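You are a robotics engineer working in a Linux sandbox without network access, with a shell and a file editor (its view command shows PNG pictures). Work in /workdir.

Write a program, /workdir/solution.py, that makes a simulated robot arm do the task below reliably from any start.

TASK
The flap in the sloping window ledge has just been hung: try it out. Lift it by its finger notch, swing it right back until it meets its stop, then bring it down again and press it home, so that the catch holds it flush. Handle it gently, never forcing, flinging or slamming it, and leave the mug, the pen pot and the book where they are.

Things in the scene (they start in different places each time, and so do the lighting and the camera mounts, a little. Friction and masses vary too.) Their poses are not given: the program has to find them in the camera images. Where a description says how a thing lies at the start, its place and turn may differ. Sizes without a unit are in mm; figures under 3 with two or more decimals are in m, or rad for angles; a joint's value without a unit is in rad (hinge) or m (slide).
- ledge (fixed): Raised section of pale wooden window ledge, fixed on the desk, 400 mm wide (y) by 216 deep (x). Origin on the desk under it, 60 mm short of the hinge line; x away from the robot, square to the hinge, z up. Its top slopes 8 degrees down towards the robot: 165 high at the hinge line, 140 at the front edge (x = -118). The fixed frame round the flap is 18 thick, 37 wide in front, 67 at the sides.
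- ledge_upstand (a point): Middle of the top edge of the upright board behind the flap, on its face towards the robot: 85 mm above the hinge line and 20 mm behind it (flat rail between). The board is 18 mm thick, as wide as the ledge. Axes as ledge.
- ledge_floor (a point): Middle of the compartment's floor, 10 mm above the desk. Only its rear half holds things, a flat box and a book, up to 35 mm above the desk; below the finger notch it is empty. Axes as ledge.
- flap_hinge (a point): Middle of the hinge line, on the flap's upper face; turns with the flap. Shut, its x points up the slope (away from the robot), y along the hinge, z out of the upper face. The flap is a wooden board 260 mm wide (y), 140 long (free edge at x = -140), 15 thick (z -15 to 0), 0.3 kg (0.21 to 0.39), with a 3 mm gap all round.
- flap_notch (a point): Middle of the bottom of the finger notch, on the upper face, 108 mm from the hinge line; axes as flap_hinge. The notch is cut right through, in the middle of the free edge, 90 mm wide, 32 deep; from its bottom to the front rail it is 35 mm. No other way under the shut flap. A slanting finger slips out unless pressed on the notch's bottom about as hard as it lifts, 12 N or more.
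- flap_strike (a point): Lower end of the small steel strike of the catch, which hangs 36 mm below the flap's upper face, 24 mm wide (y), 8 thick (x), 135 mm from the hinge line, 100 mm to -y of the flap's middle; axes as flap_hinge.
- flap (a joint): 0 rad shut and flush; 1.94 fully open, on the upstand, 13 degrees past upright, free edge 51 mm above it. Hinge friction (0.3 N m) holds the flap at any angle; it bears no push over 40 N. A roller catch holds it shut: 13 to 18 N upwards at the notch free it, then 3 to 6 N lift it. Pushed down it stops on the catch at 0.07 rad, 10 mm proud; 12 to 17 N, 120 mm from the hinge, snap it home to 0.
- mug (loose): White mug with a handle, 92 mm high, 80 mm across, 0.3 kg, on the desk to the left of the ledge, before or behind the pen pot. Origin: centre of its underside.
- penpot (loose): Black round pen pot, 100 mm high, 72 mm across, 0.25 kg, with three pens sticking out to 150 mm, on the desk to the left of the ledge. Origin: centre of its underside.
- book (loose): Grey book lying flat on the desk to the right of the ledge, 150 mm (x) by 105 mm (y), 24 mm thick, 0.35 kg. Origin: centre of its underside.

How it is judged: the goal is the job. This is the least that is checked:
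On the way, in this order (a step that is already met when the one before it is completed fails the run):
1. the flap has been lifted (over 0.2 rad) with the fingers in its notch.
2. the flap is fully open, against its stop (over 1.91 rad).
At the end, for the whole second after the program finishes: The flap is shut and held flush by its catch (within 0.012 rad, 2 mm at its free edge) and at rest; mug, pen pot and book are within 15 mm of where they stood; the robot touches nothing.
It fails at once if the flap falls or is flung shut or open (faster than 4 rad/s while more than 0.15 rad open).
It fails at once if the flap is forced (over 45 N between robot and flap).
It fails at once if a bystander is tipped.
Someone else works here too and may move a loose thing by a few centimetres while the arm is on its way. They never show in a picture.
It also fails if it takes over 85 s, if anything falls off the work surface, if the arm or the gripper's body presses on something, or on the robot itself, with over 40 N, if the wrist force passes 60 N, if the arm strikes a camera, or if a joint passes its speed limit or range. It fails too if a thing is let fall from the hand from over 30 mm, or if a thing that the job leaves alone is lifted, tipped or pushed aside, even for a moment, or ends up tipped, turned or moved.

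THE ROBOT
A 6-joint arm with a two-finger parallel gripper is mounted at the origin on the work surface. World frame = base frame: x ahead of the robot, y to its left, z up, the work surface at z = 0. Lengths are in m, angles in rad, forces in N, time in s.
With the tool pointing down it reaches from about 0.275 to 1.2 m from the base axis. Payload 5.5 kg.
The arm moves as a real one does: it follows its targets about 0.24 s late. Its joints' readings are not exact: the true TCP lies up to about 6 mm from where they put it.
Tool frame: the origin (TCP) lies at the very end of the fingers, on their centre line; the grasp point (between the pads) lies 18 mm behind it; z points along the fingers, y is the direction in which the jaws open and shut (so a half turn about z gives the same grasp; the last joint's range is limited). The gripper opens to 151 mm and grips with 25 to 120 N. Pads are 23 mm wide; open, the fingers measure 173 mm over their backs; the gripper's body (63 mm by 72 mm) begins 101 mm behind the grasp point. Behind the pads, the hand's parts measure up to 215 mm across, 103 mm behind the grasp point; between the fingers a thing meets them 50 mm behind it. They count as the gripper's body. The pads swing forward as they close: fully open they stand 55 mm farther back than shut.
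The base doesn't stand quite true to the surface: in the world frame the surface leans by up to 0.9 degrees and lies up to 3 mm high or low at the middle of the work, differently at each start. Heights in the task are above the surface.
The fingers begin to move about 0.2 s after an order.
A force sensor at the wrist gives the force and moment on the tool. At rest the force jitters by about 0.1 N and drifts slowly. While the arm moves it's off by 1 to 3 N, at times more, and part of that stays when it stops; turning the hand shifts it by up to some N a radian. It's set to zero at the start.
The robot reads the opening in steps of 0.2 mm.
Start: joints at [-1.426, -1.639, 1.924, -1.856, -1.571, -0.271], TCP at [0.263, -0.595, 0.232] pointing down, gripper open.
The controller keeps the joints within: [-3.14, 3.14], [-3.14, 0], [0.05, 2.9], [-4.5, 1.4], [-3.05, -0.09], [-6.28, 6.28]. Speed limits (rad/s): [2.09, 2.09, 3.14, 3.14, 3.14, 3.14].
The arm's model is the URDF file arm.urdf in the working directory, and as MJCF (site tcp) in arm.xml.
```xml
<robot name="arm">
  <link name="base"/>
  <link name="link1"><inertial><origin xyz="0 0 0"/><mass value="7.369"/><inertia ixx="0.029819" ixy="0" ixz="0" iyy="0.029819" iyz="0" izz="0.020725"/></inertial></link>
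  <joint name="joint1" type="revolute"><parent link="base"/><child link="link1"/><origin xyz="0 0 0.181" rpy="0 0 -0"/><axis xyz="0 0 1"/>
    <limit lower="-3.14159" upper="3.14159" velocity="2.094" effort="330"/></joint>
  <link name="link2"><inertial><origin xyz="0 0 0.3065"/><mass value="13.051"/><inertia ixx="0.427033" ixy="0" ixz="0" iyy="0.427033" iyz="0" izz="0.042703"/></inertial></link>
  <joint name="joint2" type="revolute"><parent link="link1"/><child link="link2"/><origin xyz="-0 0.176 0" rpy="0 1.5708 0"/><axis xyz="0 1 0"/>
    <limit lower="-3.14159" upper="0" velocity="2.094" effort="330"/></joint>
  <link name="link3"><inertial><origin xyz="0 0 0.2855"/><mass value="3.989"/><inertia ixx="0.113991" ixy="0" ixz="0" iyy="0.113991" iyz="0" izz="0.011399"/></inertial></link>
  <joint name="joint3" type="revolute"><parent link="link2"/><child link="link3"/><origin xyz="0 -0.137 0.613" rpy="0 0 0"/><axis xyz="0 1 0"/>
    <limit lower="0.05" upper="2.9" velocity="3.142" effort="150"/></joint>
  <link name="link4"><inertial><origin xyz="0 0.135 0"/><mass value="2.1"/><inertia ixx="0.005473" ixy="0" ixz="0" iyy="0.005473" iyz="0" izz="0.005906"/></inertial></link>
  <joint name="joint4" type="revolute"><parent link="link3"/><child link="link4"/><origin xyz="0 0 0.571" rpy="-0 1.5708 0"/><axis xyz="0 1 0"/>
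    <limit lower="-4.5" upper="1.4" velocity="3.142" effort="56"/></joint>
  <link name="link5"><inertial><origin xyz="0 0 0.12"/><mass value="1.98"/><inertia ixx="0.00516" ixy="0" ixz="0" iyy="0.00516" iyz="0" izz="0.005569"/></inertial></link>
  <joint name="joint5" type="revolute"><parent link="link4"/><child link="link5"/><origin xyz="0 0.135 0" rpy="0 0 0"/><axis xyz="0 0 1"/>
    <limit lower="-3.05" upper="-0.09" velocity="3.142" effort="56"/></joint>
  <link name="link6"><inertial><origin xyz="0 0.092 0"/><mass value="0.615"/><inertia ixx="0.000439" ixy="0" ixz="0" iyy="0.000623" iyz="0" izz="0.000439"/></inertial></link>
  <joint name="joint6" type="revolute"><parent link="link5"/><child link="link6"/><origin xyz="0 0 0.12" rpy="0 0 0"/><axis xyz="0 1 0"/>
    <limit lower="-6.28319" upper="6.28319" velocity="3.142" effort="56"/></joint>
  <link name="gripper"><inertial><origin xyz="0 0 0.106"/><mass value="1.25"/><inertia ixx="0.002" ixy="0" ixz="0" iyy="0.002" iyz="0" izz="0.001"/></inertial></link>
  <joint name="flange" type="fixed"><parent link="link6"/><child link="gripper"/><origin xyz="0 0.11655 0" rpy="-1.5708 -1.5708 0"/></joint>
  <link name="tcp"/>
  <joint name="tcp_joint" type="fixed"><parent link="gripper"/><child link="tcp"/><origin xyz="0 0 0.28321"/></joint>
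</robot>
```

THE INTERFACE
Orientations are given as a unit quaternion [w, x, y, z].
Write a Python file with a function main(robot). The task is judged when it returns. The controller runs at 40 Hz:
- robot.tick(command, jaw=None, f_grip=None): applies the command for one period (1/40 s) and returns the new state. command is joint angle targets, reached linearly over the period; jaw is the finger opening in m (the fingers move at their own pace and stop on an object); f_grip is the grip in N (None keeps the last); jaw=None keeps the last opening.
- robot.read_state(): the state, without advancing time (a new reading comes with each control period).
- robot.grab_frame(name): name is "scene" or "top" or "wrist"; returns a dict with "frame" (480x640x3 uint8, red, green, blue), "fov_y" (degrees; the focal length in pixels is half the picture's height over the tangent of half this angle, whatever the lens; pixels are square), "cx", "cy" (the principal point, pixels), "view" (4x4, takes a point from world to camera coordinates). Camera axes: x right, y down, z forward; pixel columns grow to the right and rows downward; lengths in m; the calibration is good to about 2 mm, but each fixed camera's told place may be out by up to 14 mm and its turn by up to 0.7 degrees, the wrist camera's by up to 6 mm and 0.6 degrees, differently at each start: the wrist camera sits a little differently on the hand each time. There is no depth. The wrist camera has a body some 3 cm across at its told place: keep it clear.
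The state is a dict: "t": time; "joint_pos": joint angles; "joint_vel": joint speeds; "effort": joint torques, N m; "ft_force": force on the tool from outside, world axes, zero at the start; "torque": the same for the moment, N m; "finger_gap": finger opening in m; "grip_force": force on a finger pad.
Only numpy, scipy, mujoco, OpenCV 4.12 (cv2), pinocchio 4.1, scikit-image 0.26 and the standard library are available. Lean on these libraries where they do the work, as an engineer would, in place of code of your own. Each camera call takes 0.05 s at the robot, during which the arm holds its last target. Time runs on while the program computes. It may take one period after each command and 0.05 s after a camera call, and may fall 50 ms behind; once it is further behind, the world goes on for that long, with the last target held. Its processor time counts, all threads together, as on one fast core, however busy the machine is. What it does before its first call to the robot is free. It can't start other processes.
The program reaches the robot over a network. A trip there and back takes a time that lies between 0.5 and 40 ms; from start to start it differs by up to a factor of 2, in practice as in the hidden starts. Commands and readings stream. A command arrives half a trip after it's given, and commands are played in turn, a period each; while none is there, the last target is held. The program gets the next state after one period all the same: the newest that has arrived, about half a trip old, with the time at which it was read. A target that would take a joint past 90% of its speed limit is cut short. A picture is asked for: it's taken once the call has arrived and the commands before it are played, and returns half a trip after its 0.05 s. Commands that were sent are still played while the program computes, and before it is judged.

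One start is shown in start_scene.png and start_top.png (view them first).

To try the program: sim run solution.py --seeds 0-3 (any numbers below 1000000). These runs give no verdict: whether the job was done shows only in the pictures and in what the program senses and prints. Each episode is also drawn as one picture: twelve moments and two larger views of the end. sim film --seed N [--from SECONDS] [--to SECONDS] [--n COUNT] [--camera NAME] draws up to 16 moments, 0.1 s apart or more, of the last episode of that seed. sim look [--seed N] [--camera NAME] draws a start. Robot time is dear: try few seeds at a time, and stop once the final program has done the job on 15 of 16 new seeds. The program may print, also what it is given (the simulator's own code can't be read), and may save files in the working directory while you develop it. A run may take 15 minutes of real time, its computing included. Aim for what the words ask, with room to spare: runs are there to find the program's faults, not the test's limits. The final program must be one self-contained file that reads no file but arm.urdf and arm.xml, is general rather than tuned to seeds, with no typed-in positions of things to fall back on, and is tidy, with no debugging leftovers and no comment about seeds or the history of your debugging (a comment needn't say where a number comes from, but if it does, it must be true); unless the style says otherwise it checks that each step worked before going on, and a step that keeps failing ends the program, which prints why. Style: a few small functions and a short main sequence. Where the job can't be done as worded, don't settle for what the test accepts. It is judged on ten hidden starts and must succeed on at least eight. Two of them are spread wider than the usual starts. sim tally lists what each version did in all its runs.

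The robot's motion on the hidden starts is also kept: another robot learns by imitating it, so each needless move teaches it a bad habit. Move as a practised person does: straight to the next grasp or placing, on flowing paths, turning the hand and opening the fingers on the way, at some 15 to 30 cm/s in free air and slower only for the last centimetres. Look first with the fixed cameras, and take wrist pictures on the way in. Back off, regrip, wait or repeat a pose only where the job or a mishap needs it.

View /workdir/start_scene.png

View /workdir/start_top.png

```bash
cd /workdir; ls -la; cat arm.xml; sim --help; nproc
```

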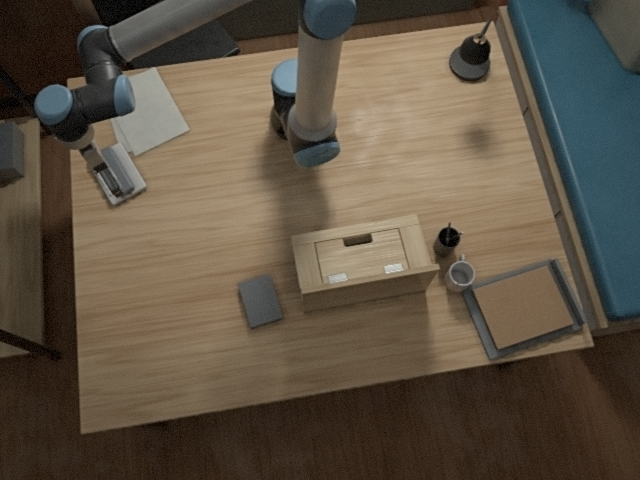

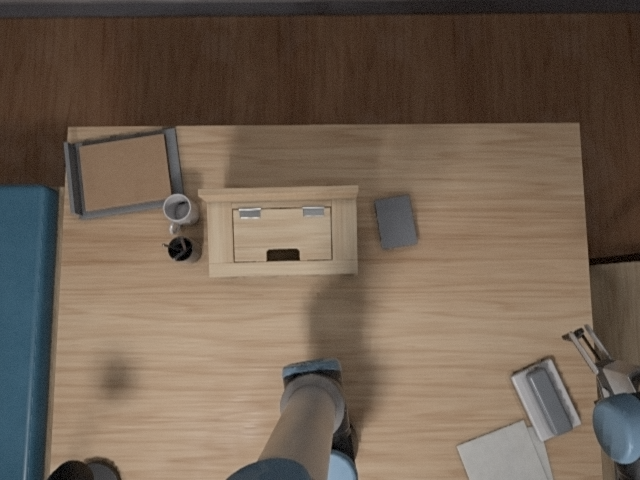

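```text
total 836
drwxr-xr-x  3 agent agent   4096 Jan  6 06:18 .
drwxr-xr-x 23 root  root    4096 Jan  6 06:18 ..
-rw-r--r--  1 agent agent   2863 Jan  1  1970 arm.urdf
-rw-r--r--  1 agent agent   1917 Jan  1  1970 arm.xml
drwxr-xr-x  2 agent agent   4096 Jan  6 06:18 pics
-rw-r--r--  1 agent agent 432135 Jan  1  1970 start_scene.png
-rw-r--r--  1 agent agent 400544 Jan  1  1970 start_top.png
<mujoco model="arm">
  <compiler angle="radian" eulerseq="XYZ"/>
  <worldbody>
    <body name="link1" pos="0 0 0.181" euler="0 0 -0">
      <joint name="joint1" axis="0 0 1" range="-3.14159 3.14159" armature="7.42"/>
      <inertial pos="0 0 0" mass="7.369" fullinertia="0.029819 0.029819 0.020725 0 0 0"/>
      <body name="link2" pos="-0 0.176 0" euler="0 1.5708 0">
        <joint name="joint2" axis="0 1 0" range="-3.14159 0" armature="7.43"/>
        <inertial pos="0 0 0.3065" mass="13.051" fullinertia="0.427033 0.427033 0.042703 0 0 0"/>
        <body name="link3" pos="0 -0.137 0.613" euler="0 0 0">
          <joint name="joint3" axis="0 1 0" range="0.05 2.9" armature="2.79"/>
          <inertial pos="0 0 0.2855" mass="3.989" fullinertia="0.113991 0.113991 0.011399 0 0 0"/>
          <body name="link4" pos="0 0 0.571" euler="-0 1.5708 0">
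            <joint name="joint4" axis="0 1 0" range="-4.5 1.4" armature="0.85"/>
            <inertial pos="0 0.135 0" mass="2.1" fullinertia="0.005473 0.005473 0.005906 0 0 0"/>
            <body name="link5" pos="0 0.135 0" euler="0 0 0">
              <joint name="joint5" axis="0 0 1" range="-3.05 -0.09" armature="0.842"/>
              <inertial pos="0 0 0.12" mass="1.98" fullinertia="0.00516 0.00516 0.005569 0 0 0"/>
              <body name="link6" pos="0 0 0.12" euler="0 0 0">
                <joint name="joint6" axis="0 1 0" range="-6.28319 6.28319" armature="0.833"/>
                <inertial pos="0 0.092 0" mass="0.615" fullinertia="0.000439 0.000623 0.000439 0 0 0"/>
                <body name="gripper" pos="0 0.11655 0" euler="-1.5708 -1.5708 0">
                  <inertial pos="0 0 0.106" mass="1.25" diaginertia="0.002 0.002 0.001"/>
                  <site name="tcp" pos="0 0 0.28321"/>
                </body>
              </body>
            </body>
          </body>
        </body>
      </body>
    </body>
  </worldbody>
</mujoco>usage: sim [-h] {run,look,film,tally} ...

positional arguments:
  {run,look,film,tally}

options:
  -h, --help            show this help message and exit
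4
```

```bash
cd /workdir; for c in run look film tally; do sim $c --help; done; ls pics; sim look --seed 1 --camera wrist; sim look --seed 1; which python python3; python3 -c "import cv2,mujoco;print(mujoco.__version__)"; python3 -c "import matplotlib"
```

```text
usage: sim run [-h] [--seeds SEEDS] [--film] program

positional arguments:
  program

options:
  -h, --help     show this help message and exit
  --seeds SEEDS
  --film
usage: sim look [-h] [--seed SEED] [--camera CAMERA]

options:
  -h, --help       show this help message and exit
  --seed SEED
  --camera CAMERA
usage: sim film [-h] [--seed SEED] [--from START] [--to STOP] [--n N]
                [--camera CAMERA]

options:
  -h, --help       show this help message and exit
  --seed SEED
  --from START
  --to STOP
  --n N
  --camera CAMERA
usage: sim tally [-h] [program]

positional arguments:
  program

options:
  -h, --help  show this help message and exit
picture: /workdir/pics/look_1.png
picture: /workdir/pics/look_2.png
/bin/python
/bin/python3
3.10.0
Traceback (most recent call last):
  File "<string>", line 1, in <module>
    import matplotlib
ModuleNotFoundError: No module named 'matplotlib'
```

View /workdir/pics/look_1.png

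View /workdir/pics/look_2.png

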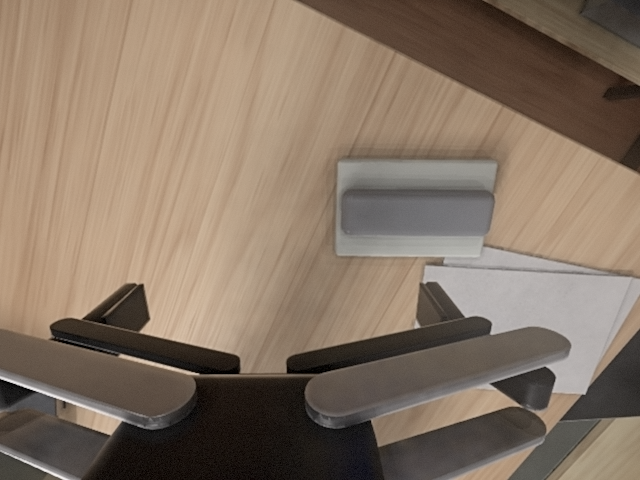

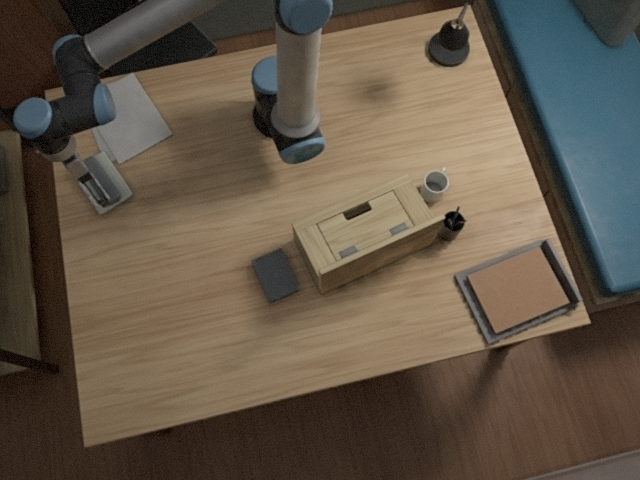

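```bash
cd /workdir; mkdir -p dev data; cat > dev/probe0.py <<'E'
import numpy as np, pickle, time, os
def main(robot):
    s=robot.read_state()
    d={n:robot.grab_frame(n) for n in ("scene","top","wrist")}
    d['s']=s
    k=len(os.listdir('data'))
    pickle.dump(d,open('data/start_%d.pkl'%(time.time()*1000),'wb'))
    for n in ("scene","top","wrist"):
        f=d[n]; print(n,{k:v for k,v in f.items() if k not in('frame','view')}, np.linalg.inv(f['view'])[:3,3].round(3))
E
sim run dev/probe0.py --seeds 0-11; ls data pics
```

```text
seed 0: ran (1.45 s)
  peaks (forces smoothed over 0.04 s; joint_speed as a share of its limit): {'wrist_N': 0.04, 'joint_speed': 0.0}
  printed:
    scene {'fov_y': 42.500686075202445, 'cx': 323.0976890295736, 'cy': 238.66036451951865} [ 1.109 -0.112  1.972]
    top {'fov_y': 58.347166455896435, 'cx': 321.4354754654823, 'cy': 245.879123188493} [ 4.490e-01 -1.000e-03  1.302e+00]
    wrist {'fov_y': 71.10986182036775, 'cx': 316.02167214160636, 'cy': 244.0101856728799} [ 0.286 -0.682  0.453]
seed 1: ran (1.46 s)
  peaks (forces smoothed over 0.04 s; joint_speed as a share of its limit): {'wrist_N': 0.04, 'joint_speed': 0.0}
  printed:
    scene {'fov_y': 42.500686075202445, 'cx': 323.0976890295736, 'cy': 238.66036451951865} [ 1.139 -0.113  1.917]
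    top {'fov_y': 58.347166455896435, 'cx': 321.4354754654823, 'cy': 245.879123188493} [0.438 0.025 1.316]
    wrist {'fov_y': 71.10986182036775, 'cx': 316.02167214160636, 'cy': 244.0101856728799} [ 0.286 -0.682  0.453]
seed 2: ran (1.46 s)
  peaks (forces smoothed over 0.04 s; joint_speed as a share of its limit): {'wrist_N': 0.05, 'joint_speed': 0.0}
  printed:
    scene {'fov_y': 42.500686075202445, 'cx': 323.0976890295736, 'cy': 238.66036451951865} [ 1.12  -0.103  1.948]
    top {'fov_y': 58.347166455896435, 'cx': 321.4354754654823, 'cy': 245.879123188493} [0.436 0.023 1.328]
    wrist {'fov_y': 71.10986182036775, 'cx': 316.02167214160636, 'cy': 244.0101856728799} [ 0.286 -0.682  0.453]
seed 3: ran (1.46 s)
  peaks (forces smoothed over 0.04 s; joint_speed as a share of its limit): {'wrist_N': 0.04, 'joint_speed': 0.0}
  printed:
    scene {'fov_y': 42.500686075202445, 'cx': 323.0976890295736, 'cy': 238.66036451951865} [ 1.098 -0.105  1.955]
    top {'fov_y': 58.347166455896435, 'cx': 321.4354754654823, 'cy': 245.879123188493} [0.432 0.015 1.324]
    wrist {'fov_y': 71.10986182036775, 'cx': 316.02167214160636, 'cy': 244.0101856728799} [ 0.286 -0.682  0.453]
seed 4: ran (1.46 s)
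  peaks (forces smoothed over 0.04 s; joint_speed as a share of its limit): {'wrist_N': 0.03, 'joint_speed': 0.0}
  printed:
    scene {'fov_y': 42.500686075202445, 'cx': 323.0976890295736, 'cy': 238.66036451951865} [ 1.141 -0.069  1.954]
    top {'fov_y': 58.347166455896435, 'cx': 321.4354754654823, 'cy': 245.879123188493} [0.436 0.013 1.318]
    wrist {'fov_y': 71.10986182036775, 'cx': 316.02167214160636, 'cy': 244.0101856728799} [ 0.286 -0.682  0.453]
seed 5: ran (1.46 s)
  peaks (forces smoothed over 0.04 s; joint_speed as a share of its limit): {'wrist_N': 0.03, 'joint_speed': 0.0}
  printed:
    scene {'fov_y': 42.500686075202445, 'cx': 323.0976890295736, 'cy': 238.66036451951865} [ 1.12  -0.128  1.95 ]
    top {'fov_y': 58.347166455896435, 'cx': 321.4354754654823, 'cy': 245.879123188493} [0.436 0.016 1.304]
    wrist {'fov_y': 71.10986182036775, 'cx': 316.02167214160636, 'cy': 244.0101856728799} [ 0.286 -0.682  0.453]
seed 6: ran (1.46 s)
  peaks (forces smoothed over 0.04 s; joint_speed as a share of its limit): {'wrist_N': 0.03, 'joint_speed': 0.0}
  printed:
    scene {'fov_y': 42.500686075202445, 'cx': 323.0976890295736, 'cy': 238.66036451951865} [ 1.133 -0.1    1.957]
    top {'fov_y': 58.347166455896435, 'cx': 321.4354754654823, 'cy': 245.879123188493} [0.473 0.005 1.316]
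    wrist {'fov_y': 71.10986182036775, 'cx': 316.02167214160636, 'cy': 244.0101856728799} [ 0.286 -0.682  0.453]
seed 7: ran (1.46 s)
  peaks (forces smoothed over 0.04 s; joint_speed as a share of its limit): {'wrist_N': 0.06, 'joint_speed': 0.0}
  printed:
    scene {'fov_y': 42.500686075202445, 'cx': 323.0976890295736, 'cy': 238.66036451951865} [ 1.087 -0.13   1.93 ]
    top {'fov_y': 58.347166455896435, 'cx': 321.4354754654823, 'cy': 245.879123188493} [ 0.407 -0.006  1.301]
    wrist {'fov_y': 71.10986182036775, 'cx': 316.02167214160636, 'cy': 244.0101856728799} [ 0.286 -0.682  0.453]
seed 8: ran (1.46 s)
  peaks (forces smoothed over 0.04 s; joint_speed as a share of its limit): {'wrist_N': 0.03, 'joint_speed': 0.0}
  printed:
    scene {'fov_y': 42.500686075202445, 'cx': 323.0976890295736, 'cy': 238.66036451951865} [ 1.157 -0.089  1.922]
    top {'fov_y': 58.347166455896435, 'cx': 321.4354754654823, 'cy': 245.879123188493} [0.464 0.027 1.317]
    wrist {'fov_y': 71.10986182036775, 'cx': 316.02167214160636, 'cy': 244.0101856728799} [ 0.286 -0.682  0.453]
seed 9: ran (1.46 s)
  peaks (forces smoothed over 0.04 s; joint_speed as a share of its limit): {'wrist_N': 0.04, 'joint_speed': 0.0}
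  printed:
    scene {'fov_y': 42.500686075202445, 'cx': 323.0976890295736, 'cy': 238.66036451951865} [ 1.131 -0.074  1.933]
    top {'fov_y': 58.347166455896435, 'cx': 321.4354754654823, 'cy': 245.879123188493} [0.454 0.032 1.323]
    wrist {'fov_y': 71.10986182036775, 'cx': 316.02167214160636, 'cy': 244.0101856728799} [ 0.286 -0.682  0.453]
seed 10: ran (1.46 s)
  peaks (forces smoothed over 0.04 s; joint_speed as a share of its limit): {'wrist_N': 0.04, 'joint_speed': 0.0}
  printed:
    scene {'fov_y': 42.500686075202445, 'cx': 323.0976890295736, 'cy': 238.66036451951865} [ 1.132 -0.095  1.947]
    top {'fov_y': 58.347166455896435, 'cx': 321.4354754654823, 'cy': 245.879123188493} [ 4.760e-01 -1.000e-03  1.328e+00]
    wrist {'fov_y': 71.10986182036775, 'cx': 316.02167214160636, 'cy': 244.0101856728799} [ 0.286 -0.682  0.453]
seed 11: ran (1.46 s)
  peaks (forces smoothed over 0.04 s; joint_speed as a share of its limit): {'wrist_N': 0.03, 'joint_speed': 0.0}
  printed:
    scene {'fov_y': 42.500686075202445, 'cx': 323.0976890295736, 'cy': 238.66036451951865} [ 1.091 -0.068  1.95 ]
    top {'fov_y': 58.347166455896435, 'cx': 321.4354754654823, 'cy': 245.879123188493} [0.42  0.019 1.325]
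    wrist {'fov_y': 71.10986182036775, 'cx': 316.02167214160636, 'cy': 244.0101856728799} [ 0.286 -0.682  0.453]
12 run
data:
start_1799216383177.pkl
start_1799216385595.pkl
start_1799216385617.pkl
start_1799216385872.pkl
start_1799216388877.pkl
start_1799216391481.pkl
start_1799216392581.pkl
start_1799216393435.pkl
start_1799216394903.pkl
start_1799216395967.pkl
start_1799216397309.pkl
start_1799216397942.pkl

pics:
look_1.png
look_2.png
```

```bash
cd /workdir; cat > dev/v.py <<'E'
import pickle,glob,cv2,numpy as np
D=[pickle.load(open(f,'rb')) for f in sorted(glob.glob('data/start_*'))]
ims=[d['top']['frame'][100:360,130:480] for d in D]
cv2.imwrite('pics/a.png',np.vstack([np.hstack(ims[i:i+4]) for i in (0,4,8)])[...,::-1])
ims=[d['scene']['frame'][130:390,190:540] for d in D]
cv2.imwrite('pics/b.png',np.vstack([np.hstack(ims[i:i+4]) for i in (0,4,8)])[...,::-1])
import mujoco
m=mujoco.MjModel.from_xml_path('arm.xml');dd=mujoco.MjData(m)
d=D[0];dd.qpos[:]=d['s']['joint_pos'];mujoco.mj_kinematics(m,dd)
T=np.eye(4);T[:3,:3]=dd.site_xmat[0].reshape(3,3);T[:3,3]=dd.site_xpos[0]
np.set_printoptions(precision=4,suppress=True)
print(T);print(np.linalg.inv(T)@np.linalg.inv(d['wrist']['view']));print(d['s'])
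E
python dev/v.py
```

View /workdir/pics/a.png

View /workdir/pics/b.png

```text
[[ 0.4039 -0.9148 -0.      0.2625]
 [-0.9148 -0.4039  0.     -0.5946]
 [-0.      0.     -1.      0.232 ]
 [ 0.      0.      0.      1.    ]]
[[ 0.0005 -0.9437 -0.3307  0.0897]
 [ 1.      0.0005  0.0001  0.0137]
 [ 0.     -0.3307  0.9437 -0.2214]
 [ 0.      0.      0.      1.    ]]
{'t': 0.0, 'joint_pos': array([-1.426 , -1.6387,  1.9242, -1.8563, -1.5708, -0.271 ]), 'joint_vel': array([-0.0003,  0.    , -0.0005, -0.0001,  0.001 ,  0.0005]), 'effort': array([  0.5104, -40.4181, -47.0965,  -4.5341,   0.051 ,   0.0243]), 'ft_force': array([0., 0., 0.]), 'torque': array([0.012 , 0.008 , 0.0045]), 'grip_force': 0.0, 'finger_gap': 0.150776}
```

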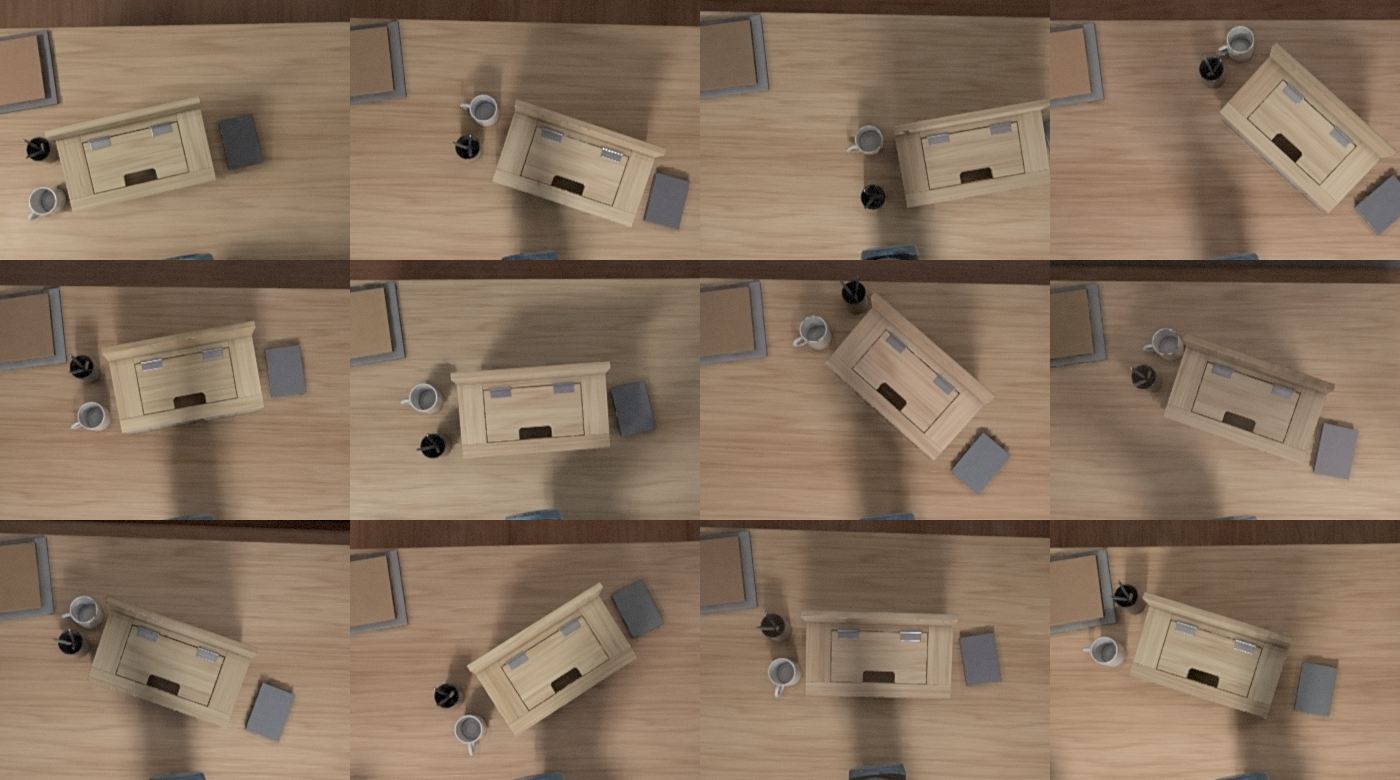

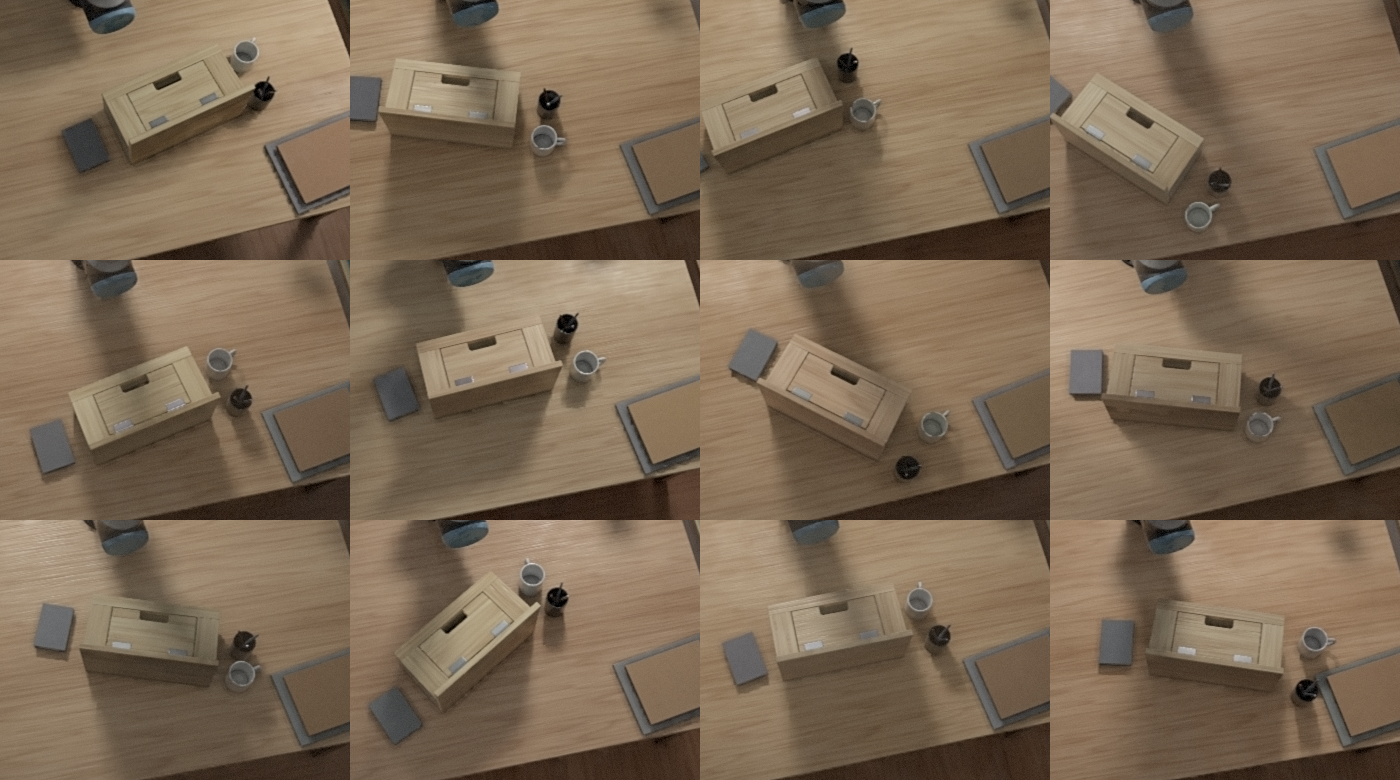

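```bash
cd /workdir; cat > dev/probe1.py <<'E'
import numpy as np, pickle, mujoco
from scipy.spatial.transform import Rotation as Rot
m=mujoco.MjModel.from_xml_path('arm.xml');d=mujoco.MjData(m)
def fk(q):
    d.qpos[:]=q;mujoco.mj_kinematics(m,d);mujoco.mj_comPos(m,d)
    return d.site_xpos[0].copy(),d.site_xmat[0].reshape(3,3).copy()
def ik(p,R,q):
    q=q.copy();J=np.zeros((6,6))
    for _ in range(100):
        p0,R0=fk(q);e=np.r_[p-p0,Rot.from_matrix(R@R0.T).as_rotvec()]
        mujoco.mj_jacSite(m,d,J[:3],J[3:],0)
        q+=np.clip(np.linalg.solve(J,e),-.2,.2)
    return q
def tool(yaw,t):
    return Rot.from_euler('z',yaw).as_matrix()@Rot.from_euler('y',-t).as_matrix()@np.diag([1,-1,-1.])
def main(robot):
    s=robot.read_state();q=s['joint_pos'].copy();log=[];fr=[]
    def go(q1,T,hold=20):
        nonlocal q
        n=int(T*40)
        for i in range(1,n+hold+1):
            u=min(i/n,1);c=q+(q1-q)*(u**3*(10-15*u+6*u*u));s=robot.tick(c,jaw=0.0,f_grip=25);log.append((c,s))
        q=q1
    def snap(): fr.append({n:robot.grab_frame(n) for n in("top","wrist","scene")}|{'s':robot.read_state()})
    go(ik(np.array([.5,0,.33]),tool(0,.55),q),3);snap()
    go(q+np.array([.01,0,0,0,0,0]),.025,30)
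    go(ik(np.array([.68,0.,.85]),tool(0,1.45),q),3);snap()
    go(q+np.array([0,0,0,0,0,np.pi/2]),1.5);snap()
    pickle.dump((log,fr),open('data/probe1.pkl','wb'))
if __name__=='__main__':
    q=np.array([-1.426, -1.639, 1.924, -1.856, -1.571, -0.271])
    for p,R in(([.5,0,.33],tool(0,.55)),([.68,0,.85],tool(0,1.45)),([.45,0,.15],tool(0,.55)),([.45,.2,.15],tool(.7,.55)),([.45,.2,.15],tool(-.7,.55))):
        q=ik(np.array(p),R,q);fk(q);print(q.round(2),d.xpos[2:].round(2).tolist())
E
python dev/probe1.py
```

```text
[-0.64 -2.38  2.36 -2.   -1.25 -0.57] [[0.11, 0.14, 0.18], [-0.33, 0.3, 0.6], [0.12, -0.04, 0.62], [0.2, 0.06, 0.62], [0.29, -0.0, 0.67], [0.35, 0.0, 0.57]]
[-0.66 -2.19  2.02 -2.81 -0.91 -0.09] [[0.11, 0.14, 0.18], [-0.26, 0.25, 0.68], [0.19, -0.1, 0.78], [0.27, 0.01, 0.78], [0.28, -0.0, 0.9], [0.4, 0.0, 0.88]]
[-2.34 -3.33  2.36 -0.2  -1.18 -2.41] [[0.13, -0.12, 0.18], [0.45, 0.41, 0.07], [0.22, 0.17, 0.54], [0.32, 0.08, 0.54], [0.24, -0.0, 0.49], [0.3, 0.0, 0.39]]
[-2.3  -3.37  2.26  0.09 -1.49 -3.02] [[0.13, -0.12, 0.18], [0.42, 0.42, 0.04], [0.26, 0.23, 0.55], [0.36, 0.14, 0.55], [0.29, 0.07, 0.49], [0.34, 0.1, 0.39]]
[-1.9  -3.14  2.63 -0.31 -1.09 -2.62] [[0.17, -0.06, 0.18], [0.23, 0.57, 0.18], [0.07, 0.1, 0.46], [0.2, 0.05, 0.46], [0.17, -0.03, 0.38], [0.25, 0.02, 0.3]]
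```

```bash
cd /workdir; cat > dev/coarse.py <<'E'
import pickle,glob,cv2,numpy as np,time
from scipy.spatial.transform import Rotation as Rot
def project(f,P):
    c=P@f['view'][:3,:3].T+f['view'][:3,3];k=240/np.tan(np.radians(f['fov_y'])/2)
    return c[...,:2]/c[...,2:]*k+[f['cx'],f['cy']]
D=[pickle.load(open(f,'rb')) for f in sorted(glob.glob('data/start_*'))]
for d in D:
  out=[]
  for cam in('top','scene'):
    f=d[cam];g=cv2.cvtColor(f['frame'],cv2.COLOR_RGB2GRAY)
    X,Y=np.meshgrid(np.arange(.25,1.,.002),np.arange(-.5,.5,.002),indexing='ij')
    uv=project(f,np.stack([X,Y,X*0+.148],-1)).astype('f4')
    r=cv2.remap(g,uv,None,cv2.INTER_LINEAR)
    r=np.log(r.astype('f4')+10);best=[]
    for yaw in np.arange(-60,61,5):
        x,y=np.meshgrid(np.arange(-40,41)*2.,np.arange(-40,41)*2.,indexing='ij');a=np.radians(yaw)
        u=x*np.cos(a)+y*np.sin(a);v=-x*np.sin(a)+y*np.cos(a)
        t=((abs(u)<17)&(abs(v)<45)).astype('f4');o=((abs(u)<35)&(abs(v)<65)).astype('f4')-t
        s=cv2.filter2D(r,-1,o/o.sum()-t/t.sum());sd=cv2.filter2D(r*r,-1,o/o.sum())-cv2.filter2D(r,-1,o/o.sum())**2
        s=s-2*np.sqrt(abs(sd));i=np.unravel_index(s.argmax(),s.shape);best.append((s[i],X[i],Y[i],yaw))
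    out+=list(max(best))
  print(np.round(out,3), np.degrees(np.arctan2(out[2],out[1])).round())
E
python dev/coarse.py
```

```text
[ 0.738  0.46   0.172 10.     0.709  0.478  0.16  10.   ] 21.0
[  0.785   0.452  -0.064 -15.      0.219   0.438  -0.044 -15.   ] -8.0
[ 0.898  0.454 -0.206 10.     0.589  0.46  -0.2   10.   ] -24.0
[  1.002   0.55   -0.116 -45.      0.592   0.522  -0.108 -45.   ] -12.0
[ 0.769  0.564  0.034 10.     0.402  0.554  0.034 10.   ] 3.0
[0.939 0.466 0.028 5.    0.571 0.462 0.014 5.   ] 3.0
[ 8.76e-01  5.70e-01  2.80e-02 -4.00e+01  5.13e-01  5.56e-01  4.40e-02
 -4.00e+01] 3.0
[ 5.54e-01  5.10e-01  8.00e-03 -2.00e+01  4.41e-01  5.22e-01  1.60e-02
 -2.00e+01] 1.0
[  0.599   0.496   0.072 -20.      0.134   0.516   0.066 -20.   ] 8.0
[ 0.804  0.524 -0.046 30.     0.616  0.51  -0.038 35.   ] -5.0
[0.496 0.496 0.042 0.    0.17  0.504 0.058 0.   ] 5.0
[  1.015   0.504   0.136 -20.      0.537   0.508   0.124 -20.   ] 15.0
```

```bash
cd /workdir; cat > dev/ikt.py <<'E'
import sys;sys.path.insert(0,'dev')
from probe1 import *
import glob
q0=np.array([-.6,-2.2, 2.3, -2., -1.3, -.5])
for x in(.55,.5,.46,.43,.41):
  for yaw in(0,.7,-.7):
    q=ik(np.array([x+.01,0,.125]),tool(yaw,.52),q0);fk(q);print(x,yaw,q.round(2),d.xpos[3:].round(2).tolist())
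f=pickle.load(open(sorted(glob.glob('data/start_*'))[0],'rb'))
import cv2
cv2.imwrite('pics/a.png',np.hstack([f['scene']['frame'],f['top']['frame']])[...,::-1])
cv2.imwrite('pics/b.png',cv2.resize(f['wrist']['frame'][260:,:],None,fx=2,fy=2,interpolation=cv2.INTER_CUBIC)[...,::-1])
def back(f,u,v,z):
    T=np.linalg.inv(f['view']);k=240/np.tan(np.radians(f['fov_y'])/2);r=T[:3,:3]@[(u-f['cx'])/k,(v-f['cy'])/k,1];return T[:3,3]+r*(z-T[2,3])/r[2]
print(back(f['scene'],450,50,0))
E
python dev/ikt.py
```

View /workdir/pics/a.png

View /workdir/pics/b.png

```text
0.55 0 [-0.5  -2.02  2.61 -2.62 -1.33 -0.44] [[-0.22, 0.16, 0.73], [0.2, -0.07, 0.42], [0.27, 0.05, 0.42], [0.36, -0.0, 0.47], [0.42, 0.0, 0.37]]
0.55 0.7 [-0.72 -1.94  2.47 -2.19 -1.06 -1.4 ] [[-0.14, 0.17, 0.75], [0.23, -0.15, 0.46], [0.32, -0.05, 0.46], [0.41, -0.13, 0.47], [0.45, -0.09, 0.37]]
0.55 -0.7 [-0.12 -1.85  2.51 -2.68 -1.85  0.52] [[-0.16, 0.06, 0.77], [0.28, 0.01, 0.42], [0.3, 0.14, 0.42], [0.41, 0.13, 0.47], [0.45, 0.09, 0.37]]
0.5 0 [-0.59 -2.2   2.66 -2.48 -1.29 -0.53] [[-0.28, 0.23, 0.68], [0.15, -0.05, 0.42], [0.22, 0.06, 0.42], [0.31, -0.0, 0.47], [0.37, -0.0, 0.37]]
0.5 0.7 [-0.82 -2.07  2.53 -2.05 -1.05 -1.51] [[-0.17, 0.24, 0.72], [0.18, -0.13, 0.47], [0.28, -0.04, 0.47], [0.36, -0.13, 0.47], [0.4, -0.09, 0.37]]
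0.5 -0.7 [-0.13 -1.97  2.58 -2.63 -1.84  0.51] [[-0.23, 0.07, 0.75], [0.23, 0.01, 0.42], [0.25, 0.14, 0.42], [0.36, 0.13, 0.47], [0.4, 0.09, 0.37]]
0.46 0 [-0.7  -2.38  2.7  -2.31 -1.25 -0.63] [[-0.32, 0.31, 0.6], [0.1, -0.03, 0.42], [0.19, 0.07, 0.42], [0.27, -0.0, 0.47], [0.33, -0.0, 0.37]]
0.46 0.7 [-0.91 -2.19  2.56 -1.91 -1.05 -1.62] [[-0.19, 0.31, 0.68], [0.14, -0.12, 0.47], [0.24, -0.03, 0.47], [0.32, -0.13, 0.47], [0.36, -0.09, 0.37]]
0.46 -0.7 [-0.15 -2.08  2.63 -2.57 -1.83  0.49] [[-0.29, 0.08, 0.72], [0.19, 0.01, 0.42], [0.21, 0.14, 0.42], [0.32, 0.13, 0.47], [0.36, 0.09, 0.37]]
0.43 0 [-0.81 -2.54  2.72 -2.12 -1.2  -0.73] [[-0.32, 0.39, 0.53], [0.07, -0.01, 0.43], [0.16, 0.08, 0.43], [0.24, -0.0, 0.47], [0.3, 0.0, 0.37]]
0.43 0.7 [-1.   -2.29  2.58 -1.78 -1.06 -1.72] [[-0.18, 0.36, 0.64], [0.11, -0.1, 0.48], [0.22, -0.03, 0.48], [0.29, -0.13, 0.47], [0.33, -0.09, 0.37]]
0.43 -0.7 [-0.17 -2.18  2.66 -2.51 -1.83  0.47] [[-0.34, 0.1, 0.68], [0.16, 0.01, 0.42], [0.18, 0.15, 0.42], [0.29, 0.13, 0.47], [0.33, 0.09, 0.37]]
0.41 0 [-0.9  -2.67  2.72 -1.96 -1.17 -0.83] [[-0.31, 0.45, 0.46], [0.05, 0.01, 0.43], [0.15, 0.09, 0.43], [0.22, -0.0, 0.47], [0.28, 0.0, 0.37]]
0.41 0.7 [-1.07 -2.36  2.58 -1.68 -1.06 -1.8 ] [[-0.17, 0.4, 0.61], [0.09, -0.09, 0.49], [0.21, -0.02, 0.49], [0.27, -0.13, 0.47], [0.31, -0.09, 0.37]]
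0.41 -0.7 [-0.18 -2.25  2.68 -2.46 -1.82  0.46] [[-0.37, 0.11, 0.66], [0.14, 0.01, 0.42], [0.16, 0.15, 0.42], [0.27, 0.13, 0.47], [0.31, 0.09, 0.37]]
[-1.12865922e-01  6.74110767e-01 -2.22044605e-16]
```

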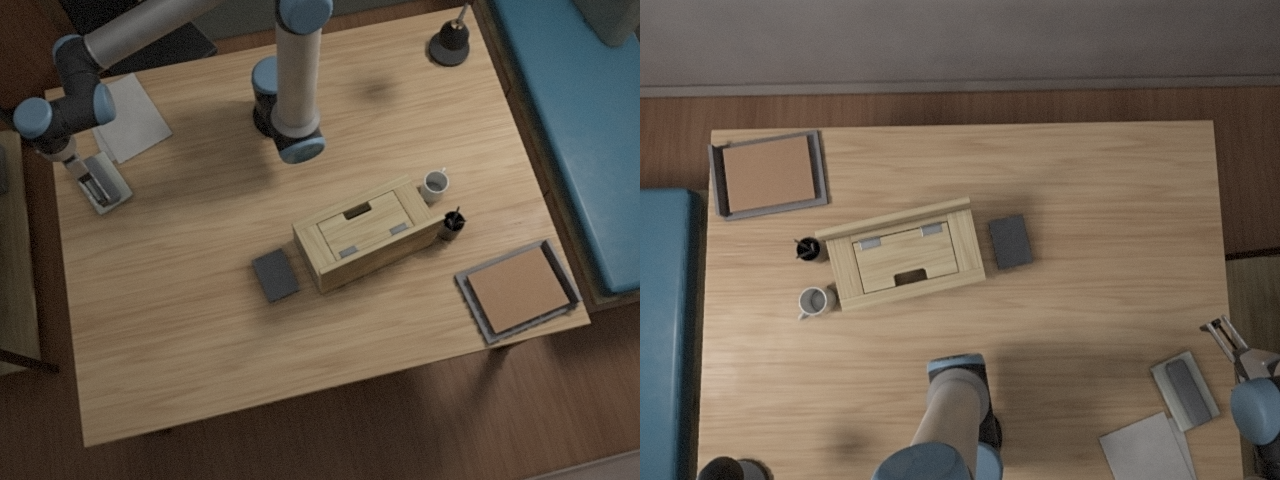

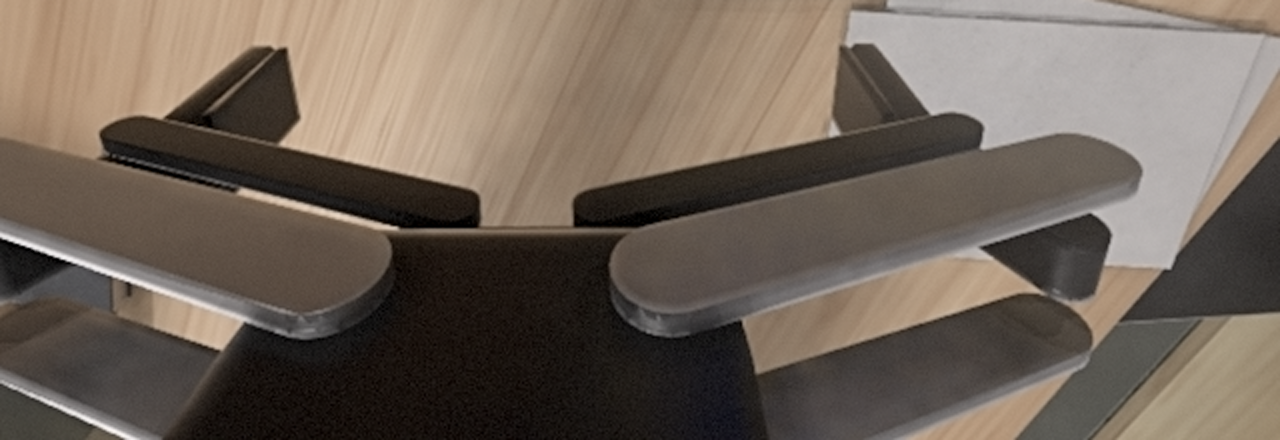

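```bash
cd /workdir; sim run dev/probe1.py --seeds 0; cat > dev/v1.py <<'E'
import pickle,cv2,numpy as np
np.set_printoptions(precision=4,suppress=True,linewidth=200)
log,fr=pickle.load(open('data/probe1.pkl','rb'))
cv2.imwrite('pics/a.png',np.vstack([np.hstack([fr[0]['wrist']['frame'],fr[1]['wrist']['frame']]),np.hstack([fr[1]['top']['frame'],fr[2]['top']['frame']])])[...,::-1])
for c,s in log[:140:6]: print(round(s['t'],3),c[0].round(4),s['joint_pos'][0].round(4),s['ft_force'],s['finger_gap'])
for c,s in log[138:170]: print(round(s['t'],3),c[0].round(5),s['joint_pos'][0].round(5),s['ft_force'])
E
python dev/v1.py
```

View /workdir/pics/a.png

```text
seed 0: ran (11.53 s)
  peaks (forces smoothed over 0.04 s; joint_speed as a share of its limit): {'wrist_N': 0.91, 'joint_speed': 0.59}
seed 0 drawn, picture: /workdir/pics/film_13_0.png
1 run
0.025 -1.426 -1.426 [ 0.0334 -0.0457  0.0065] 0.150776
0.175 -1.4246 -1.4259 [-0.0143  0.1131  0.0444] 0.150776
0.325 -1.4176 -1.425 [-0.2878 -0.1982  0.1126] 0.137616
0.475 -1.4018 -1.4202 [-0.126  -0.6698 -0.48  ] 0.11430399999999999
0.625 -1.3753 -1.4084 [-1.2564 -0.2874 -0.9843] 0.08478799999999999
0.775 -1.3377 -1.3872 [-1.8119 -0.5272  0.4198] 0.060536
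0.925 -1.2892 -1.3553 [-0.8255 -1.2203 -1.4321] 0.036472
1.075 -1.2311 -1.3126 [-0.6186  0.6198  0.0458] 0.012407999999999999
1.225 -1.1654 -1.2599 [ 0.0248 -0.3431 -0.3001] 0.0
1.375 -1.0945 -1.1986 [-0.5016  1.3017 -1.4726] 0.0
1.525 -1.0211 -1.131 [-1.1825  0.675   0.2455] 0.0
1.675 -0.9483 -1.0595 [-0.5599 -1.0707 -0.2486] 0.0
1.825 -0.8788 -0.987 [-0.5622  0.3452 -0.0027] -0.0
1.975 -0.8154 -0.9164 [-0.7886 -1.1015 -0.2937] -0.0
2.125 -0.7603 -0.8504 [-1.9493  0.5358  0.1032] 0.0
2.275 -0.7153 -0.7914 [0.1436 0.9083 0.1268] -0.0
2.425 -0.6814 -0.7414 [-1.2624  0.3575 -1.6015] -0.0
2.575 -0.6586 -0.7018 [-2.0657 -0.1488 -0.4028] -0.0
2.725 -0.646 -0.6732 [-1.0244  0.5969 -1.9716] -0.0
2.875 -0.6413 -0.655 [-1.4029 -0.6537 -0.8641] -0.0
3.025 -0.6408 -0.6456 [-1.6221 -0.8893 -0.1823] -0.0
3.175 -0.6408 -0.6421 [-1.5695 -0.7495 -1.0772] -0.0
3.325 -0.6408 -0.6411 [-1.332  -0.8895 -0.7793] 0.0
3.475 -0.6408 -0.6409 [-1.4474 -0.7487 -0.7118] 0.0
3.475 -0.6408 -0.64089 [-1.4474 -0.7487 -0.7118]
3.5 -0.6408 -0.64087 [-1.4555 -0.6481 -0.7357]
3.675 -0.6308 -0.64081 [-1.5102 -0.6082 -0.8173]
3.7 -0.6308 -0.64081 [-1.5907 -0.6926 -0.7718]
3.725 -0.6308 -0.64076 [-1.8466 -1.2506 -0.6864]
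3.75 -0.6308 -0.64031 [-1.4503 -1.2724 -0.9909]
3.775 -0.6308 -0.63943 [-1.4414 -1.1933 -0.5582]
3.8 -0.6308 -0.63838 [-1.3085 -0.9776 -0.5719]
3.825 -0.6308 -0.63731 [-1.1533 -0.8643 -0.6664]
3.85 -0.6308 -0.63629 [-1.2568 -0.7391 -0.6284]
3.875 -0.6308 -0.63537 [-1.2103 -0.5543 -0.6586]
3.9 -0.6308 -0.63457 [-1.3719 -0.9042 -1.1242]
3.925 -0.6308 -0.63389 [-1.6369 -0.5307 -0.9388]
3.95 -0.6308 -0.63332 [-1.5275 -0.4428 -0.8853]
3.975 -0.6308 -0.63284 [-1.5029 -0.7338 -0.7651]
4.0 -0.6308 -0.63245 [-1.8571 -0.4236 -0.8559]
4.025 -0.6308 -0.63212 [-1.6432 -0.4432 -0.7212]
4.05 -0.6308 -0.63187 [-1.4744 -0.657  -0.8269]
4.075 -0.6308 -0.63165 [-1.4845 -0.6486 -0.5786]
4.1 -0.6308 -0.63149 [-1.542  -0.7419 -0.7302]
4.125 -0.6308 -0.63135 [-1.4912 -0.8199 -0.7787]
4.15 -0.6308 -0.63123 [-1.6107 -0.5857 -0.7364]
4.175 -0.6308 -0.63115 [-1.5259 -0.685  -0.6966]
4.2 -0.6308 -0.63108 [-1.444  -0.6404 -0.6617]
4.225 -0.6308 -0.63102 [-1.4125 -0.78   -0.71  ]
4.25 -0.6308 -0.63098 [-1.4199 -0.6517 -0.7133]
4.275 -0.6308 -0.63094 [-1.398  -0.6603 -0.612 ]
4.3 -0.6308 -0.63091 [-1.4167 -0.6665 -0.7079]
4.325 -0.6308 -0.63089 [-1.4825 -0.6967 -0.9745]
4.35 -0.6308 -0.63087 [-1.4281 -0.7828 -0.7372]
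4.375 -0.6308 -0.63086 [-1.3919 -0.6593 -0.791 ]
4.4 -0.6308 -0.63084 [-1.5625 -0.6439 -0.6998]
```

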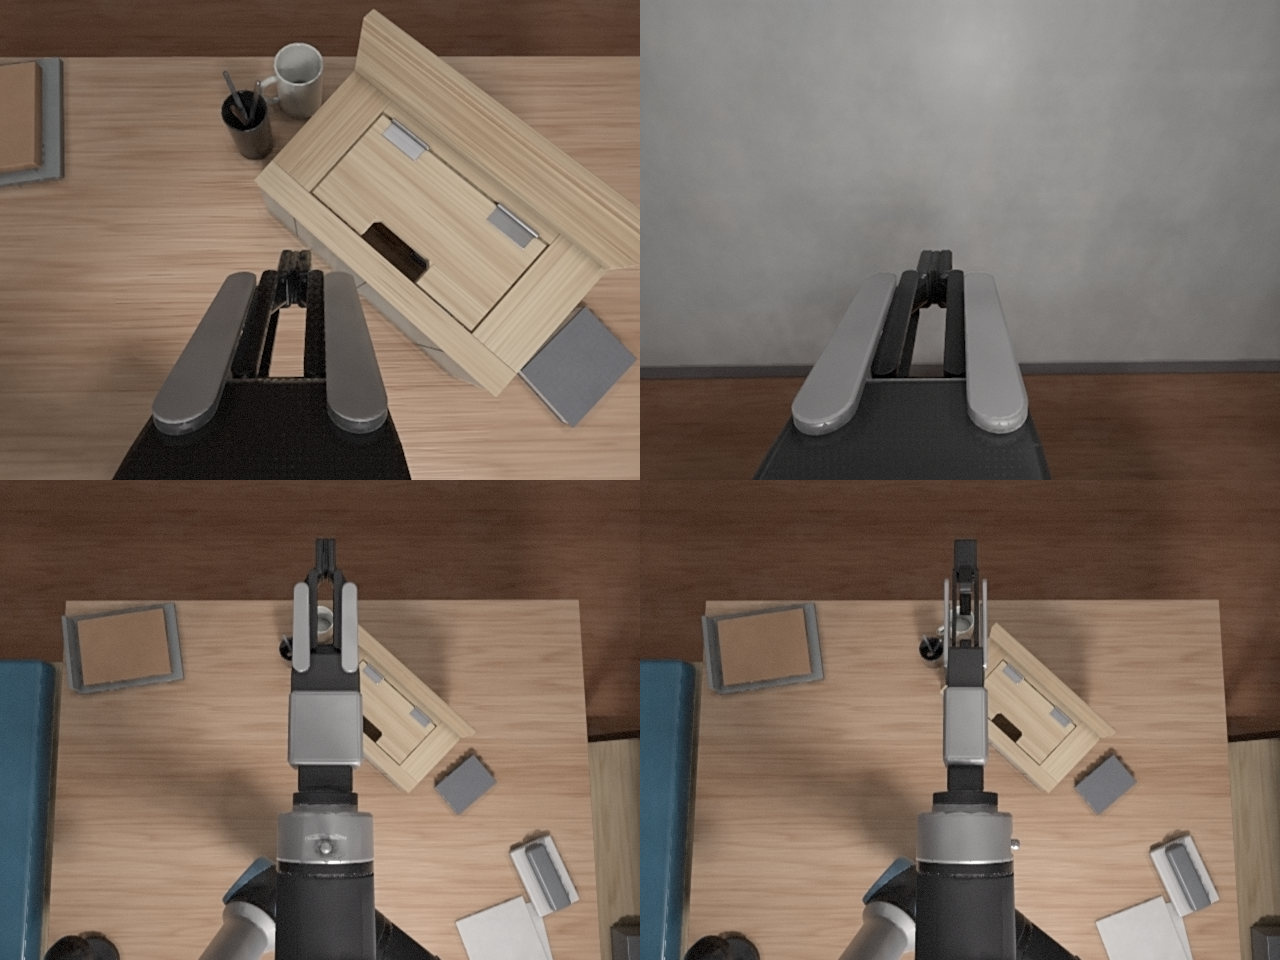

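```bash
cd /workdir; cat > dev/v2.py <<'E'
import sys;sys.path.insert(0,'dev')
from probe1 import *
import cv2
def project(f,P):
    c=P@f['view'][:3,:3].T+f['view'][:3,3];k=240/np.tan(np.radians(f['fov_y'])/2)
    return c[...,:2]/c[...,2:]*k+[f['cx'],f['cy']]
log,fr=pickle.load(open('data/probe1.pkl','rb'))
o=[]
for i,ax in((1,1),(2,0)):
    p,R=fk(fr[i]['s']['joint_pos'])
    A,B=np.meshgrid(np.arange(.02,-.16,-.0002),np.arange(-.06,.06,.0002),indexing='ij')
    P=p+A[...,None]*R[:,2]+B[...,None]*R[:,ax]
    im=cv2.remap(fr[i]['top']['frame'],project(fr[i]['top'],P).astype('f4'),None,cv2.INTER_CUBIC)
    im=(255*(im/255)**.6).astype('u1');im[::50,::4]=255;im[::4,::50]=255;o.append(im)
cv2.imwrite('pics/a.png',np.hstack(o)[...,::-1])
f=fr[0]['wrist'];p,R=fk(fr[0]['s']['joint_pos'])
im=cv2.resize(f['frame'][230:330,240:350],None,fx=8,fy=8,interpolation=cv2.INTER_CUBIC);im=(255*(im/255)**.6).astype('u1')
for x in(-1,1):
  for y in(-1,1):
    uv=project(f,p+R@[x*.0115,y*.011,0]);print(uv);cv2.circle(im,tuple(((uv-[240,230]+.5)*8).astype(int).tolist()),3,(255,0,0),-1)
cv2.imwrite('pics/b.png',im[...,::-1])
E
python dev/v2.py
```

View /workdir/pics/a.png

View /workdir/pics/b.png

```text
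[281.73026931 274.84773169]
[312.20202974 274.86081367]
[280.63468703 244.80890555]
[312.09358384 244.82281414]
```

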